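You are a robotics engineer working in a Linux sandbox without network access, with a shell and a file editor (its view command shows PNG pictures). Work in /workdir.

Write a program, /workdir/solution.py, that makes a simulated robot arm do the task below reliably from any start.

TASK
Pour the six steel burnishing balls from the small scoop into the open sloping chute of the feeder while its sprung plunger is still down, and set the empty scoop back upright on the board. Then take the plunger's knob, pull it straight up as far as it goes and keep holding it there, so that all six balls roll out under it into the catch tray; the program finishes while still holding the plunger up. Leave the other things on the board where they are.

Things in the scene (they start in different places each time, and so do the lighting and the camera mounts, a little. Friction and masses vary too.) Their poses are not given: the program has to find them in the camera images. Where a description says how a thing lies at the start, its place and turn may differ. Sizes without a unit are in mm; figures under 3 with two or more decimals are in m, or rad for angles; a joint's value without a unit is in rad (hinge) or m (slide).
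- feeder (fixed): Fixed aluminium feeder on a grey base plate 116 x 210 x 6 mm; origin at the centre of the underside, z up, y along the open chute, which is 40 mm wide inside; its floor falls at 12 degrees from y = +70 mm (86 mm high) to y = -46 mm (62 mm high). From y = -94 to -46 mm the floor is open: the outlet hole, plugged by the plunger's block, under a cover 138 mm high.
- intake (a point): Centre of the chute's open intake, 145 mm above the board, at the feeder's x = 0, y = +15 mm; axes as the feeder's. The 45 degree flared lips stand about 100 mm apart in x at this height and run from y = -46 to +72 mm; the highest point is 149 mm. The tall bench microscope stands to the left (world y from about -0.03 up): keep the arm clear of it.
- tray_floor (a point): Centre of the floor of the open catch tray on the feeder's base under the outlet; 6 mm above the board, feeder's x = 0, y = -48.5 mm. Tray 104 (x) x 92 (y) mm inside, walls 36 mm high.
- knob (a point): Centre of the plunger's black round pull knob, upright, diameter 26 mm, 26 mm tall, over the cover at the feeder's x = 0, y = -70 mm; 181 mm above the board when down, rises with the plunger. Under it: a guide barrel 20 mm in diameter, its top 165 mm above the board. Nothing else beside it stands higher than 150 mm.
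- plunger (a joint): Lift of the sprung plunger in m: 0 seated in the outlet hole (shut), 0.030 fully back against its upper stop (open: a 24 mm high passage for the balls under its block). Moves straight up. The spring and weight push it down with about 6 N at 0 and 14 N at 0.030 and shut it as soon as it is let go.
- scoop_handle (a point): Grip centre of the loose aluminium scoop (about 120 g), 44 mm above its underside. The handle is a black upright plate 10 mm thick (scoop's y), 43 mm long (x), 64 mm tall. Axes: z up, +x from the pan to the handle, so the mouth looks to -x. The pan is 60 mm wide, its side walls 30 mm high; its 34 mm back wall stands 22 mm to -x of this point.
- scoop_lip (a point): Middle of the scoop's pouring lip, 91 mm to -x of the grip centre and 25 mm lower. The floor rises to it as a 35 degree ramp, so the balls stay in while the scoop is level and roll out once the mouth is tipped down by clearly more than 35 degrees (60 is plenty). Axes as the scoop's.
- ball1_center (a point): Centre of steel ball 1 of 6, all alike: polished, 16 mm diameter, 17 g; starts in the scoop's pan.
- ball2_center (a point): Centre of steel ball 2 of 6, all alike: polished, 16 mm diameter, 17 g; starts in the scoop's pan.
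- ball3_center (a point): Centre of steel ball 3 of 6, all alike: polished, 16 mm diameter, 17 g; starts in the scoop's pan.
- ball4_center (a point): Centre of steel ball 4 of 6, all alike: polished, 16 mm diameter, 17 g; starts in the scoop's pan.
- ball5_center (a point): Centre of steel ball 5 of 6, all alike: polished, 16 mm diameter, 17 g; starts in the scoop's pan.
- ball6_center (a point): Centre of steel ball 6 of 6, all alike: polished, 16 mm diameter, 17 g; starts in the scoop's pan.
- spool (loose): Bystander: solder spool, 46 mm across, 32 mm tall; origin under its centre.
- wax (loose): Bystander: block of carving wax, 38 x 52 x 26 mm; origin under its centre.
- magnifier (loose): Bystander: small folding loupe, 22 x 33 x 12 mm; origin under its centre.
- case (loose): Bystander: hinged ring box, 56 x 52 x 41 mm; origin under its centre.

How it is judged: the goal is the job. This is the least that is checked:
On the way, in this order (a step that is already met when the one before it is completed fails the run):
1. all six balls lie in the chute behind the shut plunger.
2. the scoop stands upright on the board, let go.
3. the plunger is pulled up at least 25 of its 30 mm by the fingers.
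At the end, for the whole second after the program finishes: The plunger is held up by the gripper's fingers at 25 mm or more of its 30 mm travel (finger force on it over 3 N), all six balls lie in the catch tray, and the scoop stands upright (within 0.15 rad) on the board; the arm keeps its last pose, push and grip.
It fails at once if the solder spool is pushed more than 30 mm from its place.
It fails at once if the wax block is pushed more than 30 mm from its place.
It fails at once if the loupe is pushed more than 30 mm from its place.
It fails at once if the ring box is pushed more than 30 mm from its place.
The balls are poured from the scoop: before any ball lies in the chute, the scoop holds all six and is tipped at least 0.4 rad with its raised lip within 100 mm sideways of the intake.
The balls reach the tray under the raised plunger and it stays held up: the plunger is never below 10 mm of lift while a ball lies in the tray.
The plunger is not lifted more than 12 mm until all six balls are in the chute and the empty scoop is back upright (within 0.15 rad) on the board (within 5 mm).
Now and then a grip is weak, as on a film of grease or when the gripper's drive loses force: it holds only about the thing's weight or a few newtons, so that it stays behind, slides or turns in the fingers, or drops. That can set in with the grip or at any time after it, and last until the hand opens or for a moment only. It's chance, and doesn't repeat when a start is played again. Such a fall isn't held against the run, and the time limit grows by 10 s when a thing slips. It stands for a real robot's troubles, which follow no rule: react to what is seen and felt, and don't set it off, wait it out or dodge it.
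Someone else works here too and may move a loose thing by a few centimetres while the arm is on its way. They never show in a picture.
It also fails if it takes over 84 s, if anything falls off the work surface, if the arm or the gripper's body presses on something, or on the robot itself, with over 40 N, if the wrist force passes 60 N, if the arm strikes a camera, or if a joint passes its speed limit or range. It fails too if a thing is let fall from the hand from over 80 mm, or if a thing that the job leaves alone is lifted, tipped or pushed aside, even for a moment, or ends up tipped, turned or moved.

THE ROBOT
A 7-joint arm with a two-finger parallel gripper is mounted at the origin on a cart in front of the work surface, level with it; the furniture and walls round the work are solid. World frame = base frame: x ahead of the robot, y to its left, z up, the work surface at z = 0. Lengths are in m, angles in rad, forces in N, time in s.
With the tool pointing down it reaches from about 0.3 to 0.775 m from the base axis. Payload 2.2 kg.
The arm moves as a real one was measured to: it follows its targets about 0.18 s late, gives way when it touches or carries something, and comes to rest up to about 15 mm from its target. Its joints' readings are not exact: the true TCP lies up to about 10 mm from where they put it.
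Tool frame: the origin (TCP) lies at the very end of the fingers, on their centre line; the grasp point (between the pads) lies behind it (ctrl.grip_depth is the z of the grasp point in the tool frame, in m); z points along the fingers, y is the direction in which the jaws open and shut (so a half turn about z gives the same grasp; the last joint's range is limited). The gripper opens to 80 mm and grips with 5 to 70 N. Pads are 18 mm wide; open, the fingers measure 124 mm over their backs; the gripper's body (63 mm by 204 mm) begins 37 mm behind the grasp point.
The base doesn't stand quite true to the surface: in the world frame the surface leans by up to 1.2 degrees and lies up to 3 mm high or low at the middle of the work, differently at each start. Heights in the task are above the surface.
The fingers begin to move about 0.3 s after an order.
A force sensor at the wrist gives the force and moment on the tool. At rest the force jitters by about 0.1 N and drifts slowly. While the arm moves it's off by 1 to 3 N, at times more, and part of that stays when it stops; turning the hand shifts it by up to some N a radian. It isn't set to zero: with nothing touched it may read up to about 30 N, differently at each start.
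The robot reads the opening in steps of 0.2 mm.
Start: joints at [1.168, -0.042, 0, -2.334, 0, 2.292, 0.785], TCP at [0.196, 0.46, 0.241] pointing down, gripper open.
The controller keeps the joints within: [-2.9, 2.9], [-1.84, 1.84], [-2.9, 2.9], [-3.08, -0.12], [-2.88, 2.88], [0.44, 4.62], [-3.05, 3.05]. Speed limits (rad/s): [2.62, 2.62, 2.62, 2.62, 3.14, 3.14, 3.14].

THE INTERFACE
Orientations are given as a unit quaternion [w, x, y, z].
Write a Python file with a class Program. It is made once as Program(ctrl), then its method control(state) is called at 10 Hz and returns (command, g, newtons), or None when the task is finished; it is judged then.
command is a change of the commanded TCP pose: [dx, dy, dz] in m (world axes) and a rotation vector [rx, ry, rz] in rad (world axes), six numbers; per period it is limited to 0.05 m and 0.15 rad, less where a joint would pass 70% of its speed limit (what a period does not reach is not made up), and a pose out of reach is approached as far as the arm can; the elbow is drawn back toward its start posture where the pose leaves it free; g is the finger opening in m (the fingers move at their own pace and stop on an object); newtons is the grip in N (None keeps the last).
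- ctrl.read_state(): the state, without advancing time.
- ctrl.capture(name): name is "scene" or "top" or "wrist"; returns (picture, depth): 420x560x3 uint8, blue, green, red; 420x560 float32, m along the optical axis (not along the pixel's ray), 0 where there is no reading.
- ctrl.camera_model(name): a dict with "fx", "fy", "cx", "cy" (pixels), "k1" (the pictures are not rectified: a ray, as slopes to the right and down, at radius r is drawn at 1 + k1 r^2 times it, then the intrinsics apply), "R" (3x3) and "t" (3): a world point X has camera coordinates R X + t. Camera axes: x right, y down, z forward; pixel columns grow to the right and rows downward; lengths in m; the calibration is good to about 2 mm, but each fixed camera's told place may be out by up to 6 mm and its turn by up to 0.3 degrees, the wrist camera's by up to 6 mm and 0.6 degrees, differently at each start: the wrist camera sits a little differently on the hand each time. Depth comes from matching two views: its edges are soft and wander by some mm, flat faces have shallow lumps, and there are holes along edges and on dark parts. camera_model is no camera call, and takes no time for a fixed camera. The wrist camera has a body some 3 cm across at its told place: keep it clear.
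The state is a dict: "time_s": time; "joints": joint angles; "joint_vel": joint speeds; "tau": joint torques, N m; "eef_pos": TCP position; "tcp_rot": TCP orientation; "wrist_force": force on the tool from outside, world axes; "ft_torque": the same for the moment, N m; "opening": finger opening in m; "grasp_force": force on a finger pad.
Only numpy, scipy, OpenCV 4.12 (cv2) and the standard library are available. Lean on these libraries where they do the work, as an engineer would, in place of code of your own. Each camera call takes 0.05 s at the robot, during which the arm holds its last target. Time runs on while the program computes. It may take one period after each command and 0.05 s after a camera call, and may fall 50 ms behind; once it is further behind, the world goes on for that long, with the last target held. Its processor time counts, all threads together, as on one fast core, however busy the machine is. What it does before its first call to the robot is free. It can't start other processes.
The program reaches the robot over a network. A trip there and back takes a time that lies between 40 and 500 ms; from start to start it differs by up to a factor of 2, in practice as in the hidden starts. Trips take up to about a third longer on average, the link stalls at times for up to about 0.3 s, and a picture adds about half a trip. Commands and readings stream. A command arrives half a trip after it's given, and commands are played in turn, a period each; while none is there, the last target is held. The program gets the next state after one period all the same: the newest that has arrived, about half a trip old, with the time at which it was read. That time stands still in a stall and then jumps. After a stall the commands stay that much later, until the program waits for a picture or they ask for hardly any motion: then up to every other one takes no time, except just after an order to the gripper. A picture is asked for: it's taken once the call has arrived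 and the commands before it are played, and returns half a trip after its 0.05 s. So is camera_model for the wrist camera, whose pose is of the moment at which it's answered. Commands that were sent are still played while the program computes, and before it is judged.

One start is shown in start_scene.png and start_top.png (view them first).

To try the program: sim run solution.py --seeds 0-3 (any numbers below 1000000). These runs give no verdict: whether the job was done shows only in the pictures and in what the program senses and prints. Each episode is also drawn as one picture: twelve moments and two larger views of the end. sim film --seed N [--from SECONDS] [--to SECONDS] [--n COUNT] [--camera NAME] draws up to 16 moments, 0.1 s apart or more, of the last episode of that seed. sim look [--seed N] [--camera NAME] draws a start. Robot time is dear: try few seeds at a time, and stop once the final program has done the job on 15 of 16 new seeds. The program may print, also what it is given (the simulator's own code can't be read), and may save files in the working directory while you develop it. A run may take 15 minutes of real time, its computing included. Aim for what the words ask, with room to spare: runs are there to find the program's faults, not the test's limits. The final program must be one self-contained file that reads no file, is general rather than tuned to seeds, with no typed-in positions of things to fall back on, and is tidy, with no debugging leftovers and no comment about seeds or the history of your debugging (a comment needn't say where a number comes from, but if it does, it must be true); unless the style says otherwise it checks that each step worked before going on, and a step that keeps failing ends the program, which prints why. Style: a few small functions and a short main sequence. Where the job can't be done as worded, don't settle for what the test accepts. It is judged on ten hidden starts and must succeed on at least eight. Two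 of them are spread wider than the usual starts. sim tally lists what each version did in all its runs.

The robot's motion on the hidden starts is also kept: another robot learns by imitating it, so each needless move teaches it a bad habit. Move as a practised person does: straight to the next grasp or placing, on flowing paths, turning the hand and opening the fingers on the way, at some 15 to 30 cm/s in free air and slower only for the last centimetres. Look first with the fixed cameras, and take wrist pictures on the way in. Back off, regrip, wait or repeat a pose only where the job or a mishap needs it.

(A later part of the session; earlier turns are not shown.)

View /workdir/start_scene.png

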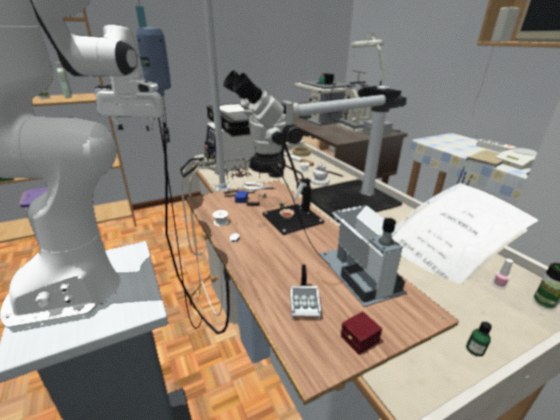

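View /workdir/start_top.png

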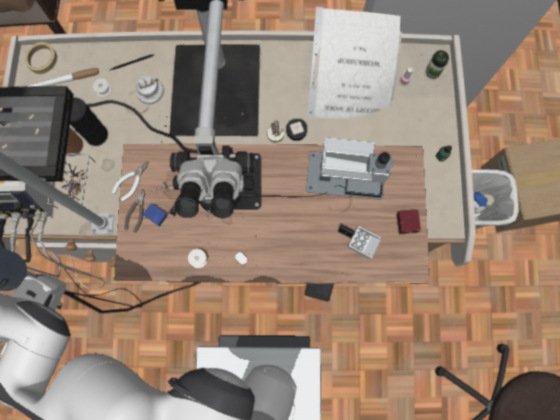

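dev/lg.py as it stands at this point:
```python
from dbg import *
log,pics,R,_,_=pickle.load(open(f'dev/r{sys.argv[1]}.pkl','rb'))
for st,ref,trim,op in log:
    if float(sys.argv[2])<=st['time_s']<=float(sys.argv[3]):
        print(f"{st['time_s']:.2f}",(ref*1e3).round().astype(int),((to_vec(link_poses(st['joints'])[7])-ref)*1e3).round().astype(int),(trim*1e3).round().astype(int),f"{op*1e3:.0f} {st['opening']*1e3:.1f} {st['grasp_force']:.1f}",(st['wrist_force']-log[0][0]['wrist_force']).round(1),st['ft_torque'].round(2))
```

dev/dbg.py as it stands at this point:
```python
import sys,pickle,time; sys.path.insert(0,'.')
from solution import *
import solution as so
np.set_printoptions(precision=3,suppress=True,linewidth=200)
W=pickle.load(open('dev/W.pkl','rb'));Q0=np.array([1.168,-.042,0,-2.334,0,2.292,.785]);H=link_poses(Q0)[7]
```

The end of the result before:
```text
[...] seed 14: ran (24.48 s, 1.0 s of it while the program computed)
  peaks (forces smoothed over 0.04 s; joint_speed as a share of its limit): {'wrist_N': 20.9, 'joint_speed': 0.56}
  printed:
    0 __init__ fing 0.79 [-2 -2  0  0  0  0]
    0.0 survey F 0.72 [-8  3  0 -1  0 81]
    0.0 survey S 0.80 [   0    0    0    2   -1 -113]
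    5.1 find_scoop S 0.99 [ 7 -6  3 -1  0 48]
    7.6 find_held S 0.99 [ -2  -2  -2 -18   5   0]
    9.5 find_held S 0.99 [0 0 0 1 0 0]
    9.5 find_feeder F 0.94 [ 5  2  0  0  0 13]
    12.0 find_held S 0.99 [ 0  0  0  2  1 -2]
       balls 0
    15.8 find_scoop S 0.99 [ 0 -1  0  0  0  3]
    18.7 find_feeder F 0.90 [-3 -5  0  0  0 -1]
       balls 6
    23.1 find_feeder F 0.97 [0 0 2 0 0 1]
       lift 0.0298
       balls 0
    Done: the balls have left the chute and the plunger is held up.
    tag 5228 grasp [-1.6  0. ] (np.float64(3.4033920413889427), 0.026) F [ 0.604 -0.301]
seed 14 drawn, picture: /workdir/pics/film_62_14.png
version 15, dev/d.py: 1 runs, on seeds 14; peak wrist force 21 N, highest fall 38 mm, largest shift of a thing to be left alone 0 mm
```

```bash
cd /workdir && export OMP_NUM_THREADS=1 OPENBLAS_NUM_THREADS=1 && python3 dev/lg.py 1969 11 23 | cut -c1-150; sim film --seed 13 --from 11.5 --to 20 --n 16 --camera scene
```

View /workdir/pics/film_58_9.png

```text
11.00 [  503   -68    49 -2266    -8   598] [ 0 -2  3 -5  1  8] [ 6 -5  2 25 20  9] 0 9.7 69.9 [ 1.6 -2.1  3.9] [-0.76  0.11  0.28]
11.10 [  503   -68    53 -2266    -8   598] [ 0 -2 -1 -4  1  9] [ 6 -4  2 26 20  8] 0 9.5 69.8 [ 1.8 -1.8 -0.5] [-1.    0.46  0.29]
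11.20 [  503   -68    59 -2266    -8   598] [ 0 -2 -7 -4  1 10] [ 6 -4  2 27 20  6] 0 9.5 69.8 [ 1.9 -1.9 -1. ] [-1.03  0.52  0.29]
11.29 [  503   -68    65 -2266    -8   598] [  0  -2 -13  -2   2   9] [ 6 -4  2 27 19  4] 0 9.5 69.8 [ 2.1 -1.8 -1.7] [-1.08  0.54  0.29]
11.40 [  503   -68    68 -2266    -8   598] [  0  -2 -16   5   3   8] [ 6 -3  2 26 19  3] 0 9.5 69.8 [ 2.2 -1.8 -2.5] [-1.09  0.54  0.28]
11.50 [  503   -68    69 -2266    -8   598] [  0  -2 -17  14   5   6] [ 6 -3  2 23 18  2] 0 9.5 69.8 [ 1.9 -1.7 -3.1] [-1.1   0.57  0.3 ]
11.60 [  503   -68    73 -2262    -8   598] [  1  -2 -19  19  10   4] [ 5 -3  2 18 15  1] 0 9.5 69.8 [ 2.  -1.8 -2.9] [-1.1   0.56  0.28]
12.11 [  501   -69    79 -2233    -8   599] [  7   0 -18  -4  14   3] [ 5 -2  2 13 13  0] 0 9.5 69.8 [ 2.3 -1.9 -2.7] [-1.08  0.54  0.27]
12.21 [  497   -72    85 -2171    -8   601] [ 11   2 -23 -66  13   1] [ 5 -2  2 13 13  0] 0 9.5 69.8 [ 1.9 -1.8 -3. ] [-1.11  0.58  0.29]
12.31 [  490   -76    88 -2079    -8   604] [  18    6  -24 -153   14   -3] [ 5 -2  2 13 13  0] 0 9.5 69.8 [ 1.8 -1.6 -2.7] [-1.12  0.57  0.27]
12.41 [  490   -76    93 -2079    -8   604] [  19    6  -24 -127   17   -2] [ 5 -2  2 13 13  0] 0 9.9 29.5 [ 1.8 -1.6 -1.7] [-1.1   0.53  0.27]
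12.90 [  489   -77   102 -2061    -8   603] [ 13   3 -18  -4   6  17] [ 5 -2  2 13 13  0] 0 9.5 70.0 [ 2.6 -1.7 -2.6] [-1.21  0.41  0.22]
12.99 [  484   -80   110 -2013    -7   601] [ 17   6 -26 -51   6  19] [ 5 -2  2 13 13  0] 0 9.5 70.0 [ 2.5 -1.6 -3. ] [-1.24  0.42  0.22]
13.10 [  477   -84   115 -1932    -7   598] [  25   10  -29 -125   12   19] [ 5 -2  2 13 13  0] 0 9.5 70.0 [ 2.5 -2.2 -3.2] [-1.24  0.43  0.2 ]
13.20 [  467   -91   115 -1826    -6   594] [  34   15  -22 -208   18   19] [ 5 -2  2 13 13  0] 0 9.5 70.0 [ 2.4 -1.9 -2.9] [-1.24  0.38  0.18]
13.29 [  457   -97   114 -1716    -6   590] [  42   21  -13 -278   20   23] [ 5 -2  2 13 13  0] 0 9.5 70.0 [ 2.8 -1.2 -2.2] [-1.18  0.32  0.15]
13.39 [  447  -104   112 -1606    -5   585] [  46   25   -5 -328   14   25] [ 5 -2  2 13 13  0] 0 9.5 70.0 [ 3.1 -1.5 -2. ] [-1.15  0.19  0.11]
13.49 [  437  -110   111 -1496    -5   581] [  46   27    0 -362    1   22] [ 5 -2  2 13 13  0] 0 9.5 70.0 [ 2.7 -1.1 -2. ] [-1.18  0.16  0.09]
13.51 [  427  -116   109 -1387    -4   577] [  54   32    1 -457   -1   25] [ 5 -2  2 13 13  0] 0 9.5 70.0 [ 2.5 -1.9 -1.9] [-1.19  0.15  0.09]
13.51 [  417  -123   108 -1277    -4   573] [  64   39    3 -567   -1   29] [ 5 -2  2 13 13  0] 0 9.5 70.0 [ 2.5 -1.9 -1.9] [-1.19  0.15  0.09]
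13.80 [  406  -129   106 -1167    -3   568] [  44   29    2 -472  -11   22] [ 5 -2  2 13 13  0] 0 9.5 70.0 [ 2.7 -2.  -2.5] [-1.32  0.05  0.08]
13.90 [  396  -136   105 -1057    -2   564] [  51   34    3 -545   -7   25] [ 5 -2  2 13 13  0] 0 9.5 70.0 [ 3.6 -0.9 -2.4] [-1.24 -0.09 -0.05]
14.00 [ 389 -141  103 -947   -2  560] [  52   37    5 -574   -5   22] [ 5 -2  2 13 13  0] 0 9.5 70.0 [ 3.7 -0.5 -2.1] [-1.18 -0.14 -0.06]
14.10 [ 384 -144  100 -837   -1  556] [  48   35    8 -587   -5   19] [ 5 -2  2 13 13  0] 0 9.5 70.0 [ 3.1 -0.8 -2.5] [-1.18 -0.21 -0.09]
14.20 [ 382 -145   96 -727   -1  551] [  39   30   12 -593   -5   16] [ 5 -2  2 13 13  0] 0 9.5 70.0 [ 3.3 -0.  -3. ] [-1.16 -0.27 -0.13]
14.30 [ 382 -145   92 -617    0  547] [  29   22   15 -598   -4   14] [ 5 -2  2 13 13  0] 0 9.5 70.0 [ 3.1 -0.7 -2.9] [-1.15 -0.34 -0.16]
14.40 [ 382 -145   87 -517    0  543] [  19   15   18 -591   -4   12] [ 5 -2  2 13 13  0] 0 9.5 70.0 [ 3.4 -0.5 -2. ] [-1.1  -0.39 -0.2 ]
14.50 [ 382 -145   82 -444    1  541] [  10    9   20 -556   -4    9] [ 5 -2  2 13 13  0] 0 9.5 70.0 [ 3.1  0.  -2.2] [-1.05 -0.46 -0.24]
14.60 [ 382 -145   77 -404    1  539] [   4    4   23 -490   -3    5] [ 5 -2  2 13 13  0] 0 9.5 70.0 [ 4.  -0.7 -2.9] [-0.99 -0.51 -0.28]
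14.70 [ 382 -145   71 -392    1  539] [   1    0   25 -395   -1    0] [ 5 -2  2 13 13  0] 0 9.5 70.0 [ 3.  -0.3 -2.5] [-0.96 -0.57 -0.32]
14.79 [ 382 -145   65 -392    1  539] [  -1   -1   27 -298    0   -2] [ 5 -2  2 13 13  0] 0 9.5 70.0 [ 3.1 -0.1 -2.3] [-0.87 -0.64 -0.36]
14.90 [ 382 -145   60 -392    1  539] [  -2    0   27 -191    0   -1] [ 5 -2  2 15 13  2] 0 9.5 70.0 [ 3.1  0.3 -2.5] [-0.77 -0.72 -0.4 ]
15.00 [ 382 -145   57 -392    1  539] [  -2    2   26 -114   -1    2] [ 5 -3  3 17 13  2] 0 9.5 70.0 [ 3.7  1.2 -2.6] [-0.69 -0.74 -0.43]
15.10 [ 382 -145   55 -392    1  539] [ -2   3  22 -64  -1   3] [ 6 -3  3 21 13  2] 0 9.5 70.0 [ 2.8  0.8 -2.2] [-0.64 -0.77 -0.44]
15.20 [ 382 -145   55 -392    1  539] [ -2   4  17 -38   1   3] [ 6 -4  4 27 13  2] 0 9.5 70.0 [ 2.8  0.7 -2.9] [-0.64 -0.78 -0.46]
15.30 [ 382 -145   55 -392    1  539] [ -2   4  11 -28   3   3] [ 6 -4  4 27 13  2] 38 9.5 70.0 [ 3.1  0.9 -2.2] [-0.65 -0.79 -0.46]
15.39 [ 382 -145   55 -392    1  539] [ -2   4   7 -22   5   4] [ 6 -4  4 27 13  2] 38 9.5 70.0 [ 3.1  1.1 -2.4] [-0.65 -0.77 -0.46]
15.50 [ 382 -145   55 -392    1  539] [ -1   4   4 -18   6   6] [ 6 -4  4 27 13  2] 38 9.5 70.0 [2.2 1.3 0.2] [-0.59 -0.57 -0.46]
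15.60 [ 382 -145   55 -392    1  539] [  0   3   4 -14   7   3] [ 6 -4  4 27 13  2] 38 9.5 70.0 [ 2.9  0.8 -1.4] [-0.65 -0.71 -0.46]
15.70 [ 382 -145   55 -392    1  539] [  1   2   4 -10   7   1] [ 6 -4  4 27 13  2] 38 9.5 70.0 [ 3.2  0.8 -2.3] [-0.66 -0.8  -0.46]
15.79 [ 382 -145   55 -392    1  539] [ 1  2  4 -9  8  1] [ 6 -4  4 27 13  2] 38 9.5 70.0 [ 3.1  0.9 -2.5] [-0.65 -0.78 -0.46]
15.90 [ 382 -145   55 -392    1  539] [ 1  2  4 -7  8  1] [ 6 -4  4 27 13  2] 38 11.3 0.0 [ 2.9  1.  -0.2] [-0.57 -0.62 -0.46]
16.00 [ 382 -145   55 -392    1  539] [ 2  1  5 -6  7 -1] [ 6 -4  4 27 13  2] 38 19.6 0.0 [ 2.9  1.  -0.2] [-0.57 -0.62 -0.46]
16.10 [ 383 -146   57 -392    1  539] [ 1  2  2 -6  7 -2] [ 6 -4  3 28 11  2] 38 29.3 0.0 [ 3.2  0.8 -0. ] [-0.57 -0.62 -0.46]
16.19 [ 387 -147   64 -392    1  539] [-2  3 -4 -5  6 -3] [ 6 -4  3 29 10  2] 38 36.5 0.0 [ 3.1  0.8 -0.3] [-0.56 -0.62 -0.47]
16.30 [ 392 -149   74 -392    1  539] [ -8   5 -14  -5   6  -3] [ 5 -5  3 30  9  3] 38 37.8 0.0 [ 2.9  0.9 -0.2] [-0.57 -0.62 -0.46]
16.40 [ 398 -152   84 -392    1  539] [-13   7 -25  -5   5  -3] [ 5 -5  3 31  8  3] 38 38.0 0.0 [ 3.   0.8 -0.2] [-0.56 -0.61 -0.45]
16.50 [ 402 -153   91 -392    1  539] [-16   8 -31  -4   5  -4] [ 5 -5  3 31  7  4] 38 38.0 0.0 [ 2.6  1.2 -0.3] [-0.55 -0.59 -0.47]
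16.60 [ 403 -154   94 -392    1  539] [-14   7 -32  -4   5 -10] [ 5 -5  3 32  6  6] 38 38.0 0.0 [ 2.6  1.  -0.6] [-0.56 -0.61 -0.47]
16.69 [ 403 -154   96 -392    1  517] [-10   5 -31  -3   5   9] [ 4 -5  4 32  6  8] 38 38.0 0.0 [ 2.8  1.  -0.4] [-0.55 -0.62 -0.47]
18.50 [ 403 -154  102 -392    1  462] [ 7 -2 -8 -1  2 70] [ 3 -5  4 32  6  9] 38 38.0 0.0 [ 3.   1.  -0.2] [-0.56 -0.61 -0.47]
18.60 [ 401 -153  107 -391    1  374] [  8  -3 -14  -2   2 157] [ 3 -5  4 32  6  9] 38 38.0 0.0 [ 2.8  0.9 -0.9] [-0.55 -0.6  -0.47]
18.70 [ 397 -152  111 -390    1  264] [ 13  -5 -15  -2   2 251] [ 3 -5  4 32  6  9] 38 38.0 0.0 [ 3.6  0.7 -1. ] [-0.55 -0.62 -0.47]
18.80 [ 393 -150  111 -389    1  157] [ 20  -8 -13  -3   2 309] [ 3 -5  4 32  6  9] 38 38.0 0.0 [3.7 0.3 0.3] [-0.51 -0.57 -0.49]
18.90 [ 389 -149  108 -389    1   75] [ 24 -10  -7  -2   2 312] [ 3 -5  4 32  6  9] 38 38.0 0.0 [3.5 0.4 0.3] [-0.42 -0.47 -0.5 ]
19.00 [ 387 -148  104 -388    1   26] [ 24 -11   0   0   3 262] [ 3 -5  4 32  6  9] 38 38.0 0.0 [3.2 0.5 0.5] [-0.3  -0.33 -0.52]
19.09 [ 386 -148  100 -388    1    8] [ 20 -10   5   3   3 191] [ 3 -5  4 32  6  9] 38 38.0 0.0 [2.4 1.2 1.2] [-0.19 -0.19 -0.53]
19.19 [ 386 -148   95 -388    1    8] [ 14  -7   9   7   2 112] [ 3 -5  4 32  6  9] 38 38.0 0.0 [1.6 1.8 0.7] [-0.08 -0.04 -0.53]
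19.30 [ 386 -148   93 -388    1    8] [ 9 -5  8  9  2 58] [ 2 -4  5 31  5  8] 38 38.0 0.0 [1.3 1.6 1.4] [-0.01  0.07 -0.54]
19.39 [ 386 -148   92 -388    1    8] [ 6 -4  5 10  2 36] [ 1 -3  6 29  5  2] 38 38.0 0.0 [ 1.6  1.9 -0.4] [ 0.01  0.07 -0.54]
19.50 [ 386 -148   91 -388    1    8] [ 5 -4  5 10  2 26] [ 0 -2  6 27  4 -1] 38 38.0 0.0 [ 1.8  1.3 -0. ] [ 0.01  0.08 -0.54]
19.79 [ 386 -148   87 -388    1    8] [ 5 -4  8 10  2 16] [-1 -2  6 25  4 -4] 38 38.0 0.0 [2.1 1.4 0.2] [ 0.02  0.08 -0.54]
19.89 [ 385 -147   80 -388    1    8] [ 6 -5 15 10  2 15] [-2 -1  6 23  4 -7] 38 38.0 0.0 [2.1 1.2 0.3] [ 0.01  0.05 -0.54]
19.99 [ 385 -147   72 -387    1    8] [ 5 -4 22 10  2 12] [-3  0  6 21  3 -9] 38 38.0 0.0 [2.5 1.4 0.3] [ 0.01  0.06 -0.55]
20.09 [ 385 -147   64 -387    1    8] [ 3 -3 27 11  2  8] [ -3   0   6  19   3 -10] 38 38.0 0.0 [1.8 1.  0.6] [ 0.02  0.07 -0.53]
20.19 [ 385 -147   57 -387    1    8] [ 1 -2 30 12  3  4] [ -3   0   6  17   2 -11] 38 38.0 0.0 [1.6 0.9 0.7] [ 0.03  0.09 -0.53]
20.29 [ 385 -147   52 -387    1    8] [-1 -1 28 13  3  1] [ -3   0   6  15   2 -11] 38 38.0 0.0 [1.7 1.5 0.1] [ 0.04  0.1  -0.55]
20.39 [ 385 -147   49 -387    1    8] [-2  0 23 13  4 -1] [ -2   0   6  12   1 -11] 38 38.0 0.0 [ 1.7  1.  -0.2] [ 0.04  0.11 -0.54]
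20.49 [ 385 -147   48 -387    1    8] [-3  1 17 13  4 -1] [ -2   0   6  10   0 -11] 38 38.0 0.0 [ 2.4  1.1 -0.1] [ 0.05  0.1  -0.54]
20.59 [ 385 -147   48 -387    1    8] [-4  1 11 13  4 -1] [ -1   0   5   8   0 -10] 0 38.0 0.0 [ 2.2  1.3 -0.7] [ 0.03  0.09 -0.54]
20.69 [ 385 -147   48 -387    1    8] [-5  1  7 12  4 -2] [  0   0   6   5  -1 -10] 0 38.0 0.0 [ 1.8  1.3 -0.3] [ 0.04  0.11 -0.54]
20.79 [ 385 -147   48 -387    1    8] [-5  1  6 12  4 -2] [  1  -1   6   3  -2 -10] 0 38.0 0.0 [ 1.8  1.2 -0.2] [ 0.04  0.09 -0.54]
20.89 [ 385 -147   48 -387    1    8] [-4  1  7 12  3 -3] [ 2 -1  5  1 -3 -9] 0 38.0 0.0 [2.  1.1 0.1] [ 0.03  0.08 -0.54]
20.99 [ 385 -147   48 -387    1    8] [-4  1  7 13  3 -3] [ 2 -1  5  1 -3 -9] 0 36.3 0.0 [2.  1.3 0.1] [ 0.04  0.1  -0.54]
21.08 [ 385 -147   48 -387    1    8] [-4  1  7 13  3 -3] [ 2 -1  5  1 -3 -9] 0 28.7 0.0 [2.  1.2 0.1] [ 0.04  0.09 -0.54]
21.18 [ 385 -147   48 -387    1    8] [-4  1  7 13  2 -3] [ 2 -1  5  1 -3 -9] 0 19.0 0.0 [ 2.   1.2 -0. ] [ 0.04  0.09 -0.54]
21.28 [ 385 -147   50 -387    1    8] [-4  1  5 13  2 -3] [ 2 -1  5 -1 -3 -9] 0 9.5 68.3 [ 3.   0.4 -0.8] [-0.44  0.02 -0.69]
21.39 [ 385 -147   54 -387    1    8] [-4  1  1 12  2 -3] [ 3 -1  4 -4 -3 -8] 0 9.5 69.1 [ 1.9  1.6 -0.2] [ 0.09  0.12 -0.53]
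21.49 [ 385 -147   60 -387    1    8] [-4  1 -5 12  2 -3] [ 4 -1  4 -6 -4 -7] 0 9.5 69.1 [ 1.8  1.5 -0.7] [ 0.08  0.16 -0.54]
21.51 [ 385 -147   66 -387    1    8] [ -4   1 -11  12   2  -3] [ 5 -2  4 -8 -4 -7] 0 9.5 69.1 [ 1.8  1.5 -1. ] [ 0.07  0.15 -0.54]
21.51 [ 385 -147   69 -387    1    8] [ -4   1 -14  12   2  -3] [  5  -2   4 -10  -4  -6] 0 9.5 69.1 [ 1.8  1.5 -1. ] [ 0.07  0.15 -0.54]
21.79 [ 385 -147   70 -387    1    8] [ -3   0 -15   8   2  -6] [  6  -2   4 -12  -5  -5] 0 9.5 69.1 [ 1.9  1.3 -2.2] [ 0.08  0.17 -0.54]
21.89 [ 385 -147   69 -387    1   14] [ -2   0 -13   8   2 -12] [  6  -2   4 -12  -5  -5] 0 9.5 69.1 [ 1.8  1.2 -2.3] [ 0.09  0.2  -0.54]
22.57 [ 384 -146   66 -387    1   26] [  2  -1   0   0   1 -20] [  6  -2   4 -12  -5  -5] 0 9.5 69.1 [ 1.8  1.3 -2.4] [ 0.08  0.18 -0.54]
22.66 [ 383 -146   62 -387    1   39] [  3  -2   3   0   1 -32] [  6  -2   4 -12  -5  -5] 0 9.5 69.1 [ 2.   1.3 -2.3] [ 0.06  0.15 -0.54]
22.76 [ 383 -145   59 -387    1   49] [  2  -2   6   0   1 -37] [  6  -2   4 -12  -5  -5] 0 9.5 69.1 [ 2.1  1.4 -2.6] [ 0.07  0.15 -0.55]
22.86 [ 383 -145   58 -387    1   52] [  1  -1   6   0   0 -31] [  6  -2   4 -12  -5  -5] 0 9.5 69.1 [ 2.   1.4 -2.1] [ 0.06  0.14 -0.55]
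22.97 [ 383 -145   58 -387    1   52] [ -1  -1   5   0   0 -21] [  6  -2   4 -12  -5  -5] 38 9.5 69.1 [ 2.   1.4 -2.4] [ 0.04  0.13 -0.55]
picture: /workdir/pics/part_2_13.png
```

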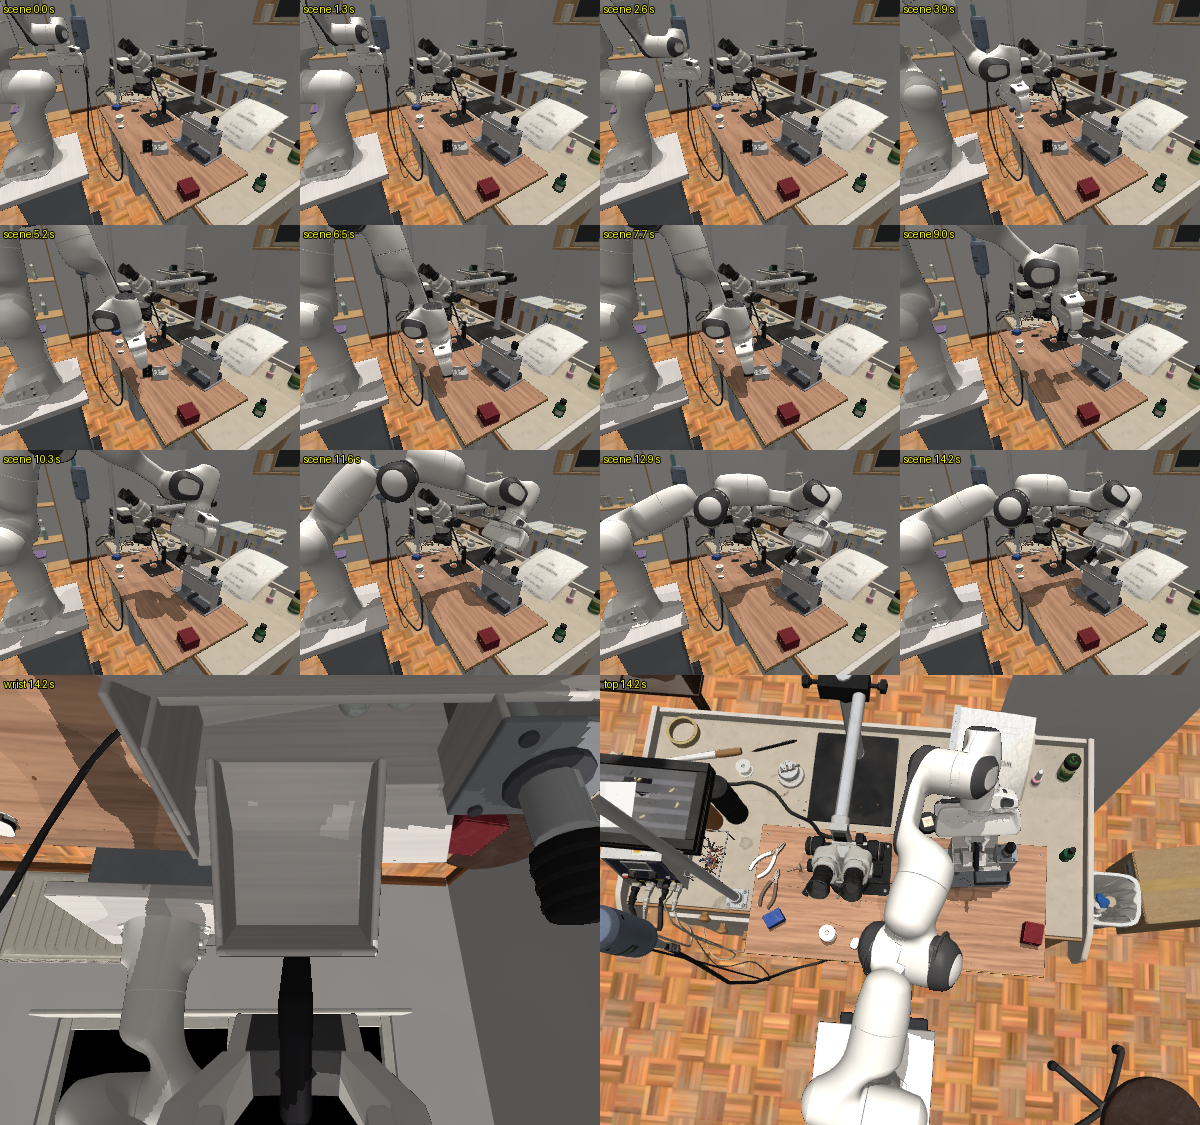

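```bash
cd /workdir && export OMP_NUM_THREADS=1 OPENBLAS_NUM_THREADS=1 && python3 - <<'E'
import sys;sys.path.insert(0,'dev')
from dbg import *
log,pics,R,models,mount=pickle.load(open('dev/r4238.pkl','rb'))
for st,ref,trim,op in log[-45::3]:print(round(st['time_s'],1),st['joints'],ref,trim)
for tag in (1969,):
  log=pickle.load(open(f'dev/r{tag}.pkl','rb'))[0];f=np.array([l[0]['wrist_force']-log[0][0]['wrist_force'] for l in log]);k=norm(f,axis=1).argmax();print(log[k][0]['time_s'],f[k-6:k+4])
E
```

```text
7.5 [-0.233  0.29  -0.051 -2.653  0.407  3.134  0.435] [ 0.417 -0.162  0.071 -0.324 -0.008 -0.191] [ 0.006 -0.002  0.001 -0.012  0.003 -0.008]
8.0 [-0.21   0.262 -0.099 -2.653  0.311  3.106  0.5  ] [ 0.412 -0.163  0.085 -0.271 -0.008 -0.184] [ 0.003 -0.     0.001 -0.009  0.002 -0.006]
8.3 [-0.211  0.228 -0.101 -2.655  0.281  3.066  0.5  ] [ 0.428 -0.173  0.145 -0.164 -0.007 -0.118] [ 0.003 -0.     0.001 -0.009  0.002 -0.006]
8.6 [-0.215  0.08  -0.141 -2.612  0.135  2.832  0.5  ] [ 0.46  -0.186  0.212 -0.085 -0.006 -0.035] [ 0.003 -0.     0.001 -0.009  0.002 -0.006]
8.9 [-0.231 -0.011 -0.147 -2.417  0.036  2.476  0.5  ] [ 0.494 -0.198  0.268 -0.007 -0.005  0.053] [ 0.003 -0.     0.001 -0.009  0.002 -0.006]
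9.2 [-0.234  0.001 -0.139 -2.203 -0.002  2.199  0.473] [ 0.536 -0.209  0.259  0.067 -0.004  0.164] [ 0.003 -0.     0.001 -0.009  0.002 -0.006]
9.5 [-0.238  0.155 -0.119 -1.983 -0.03   2.035  0.431] [ 0.554 -0.214  0.249  0.098 -0.004  0.212] [ 0.003 -0.     0.001 -0.009  0.002 -0.006]
10.0 [-0.242  0.32  -0.104 -1.817 -0.05   1.953  0.404] [ 0.56  -0.214  0.242  0.102 -0.004  0.26 ] [ 0.004 -0.004  0.005  0.013  0.002  0.009]
10.3 [-0.243  0.355 -0.098 -1.75  -0.072  1.879  0.395] [ 0.572 -0.216  0.229  0.109 -0.004  0.355] [ 0.004 -0.005  0.006  0.028  0.001  0.012]
10.6 [-0.243  0.457 -0.088 -1.622 -0.102  1.773  0.392] [ 0.584 -0.217  0.219  0.116 -0.004  0.449] [ 0.004 -0.006  0.005  0.033  0.001  0.009]
10.9 [-0.236  0.579 -0.086 -1.462 -0.13   1.648  0.389] [ 0.591 -0.216  0.22   0.116 -0.004  0.539] [ 0.004 -0.005  0.005  0.034  0.     0.009]
11.2 [-0.222  0.674 -0.086 -1.302 -0.151  1.503  0.389] [ 0.597 -0.216  0.223  0.116 -0.004  0.629] [ 0.004 -0.004  0.004  0.032 -0.001  0.01 ]
11.5 [-0.208  0.789 -0.091 -1.11  -0.168  1.342  0.384] [ 0.603 -0.215  0.225  0.116 -0.004  0.71 ] [ 0.004 -0.005  0.002  0.031 -0.002  0.015]
11.8 [-0.195  0.957 -0.113 -0.836 -0.181  1.143  0.357] [ 0.607 -0.215  0.227  0.116 -0.004  0.762] [ 0.003 -0.005 -0.     0.03  -0.005  0.018]
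12.1 [-0.177  1.107 -0.174 -0.606 -0.181  1.013  0.317] [ 0.608 -0.214  0.227  0.116 -0.004  0.782] [ 0.005 -0.003  0.003  0.031 -0.002  0.009]
41.4417 [[  1.895  -2.576 -19.784]
 [  2.878  -3.031 -21.792]
 [  3.405  -3.432 -23.923]
 [  3.917  -3.628 -25.875]
 [  3.735  -3.676 -27.24 ]
 [  3.746  -3.7   -28.793]
 [  3.693  -3.484 -30.028]
 [  3.314  -3.323 -30.033]
 [  3.153  -3.406 -30.09 ]
 [  3.274  -3.319 -29.975]]
```

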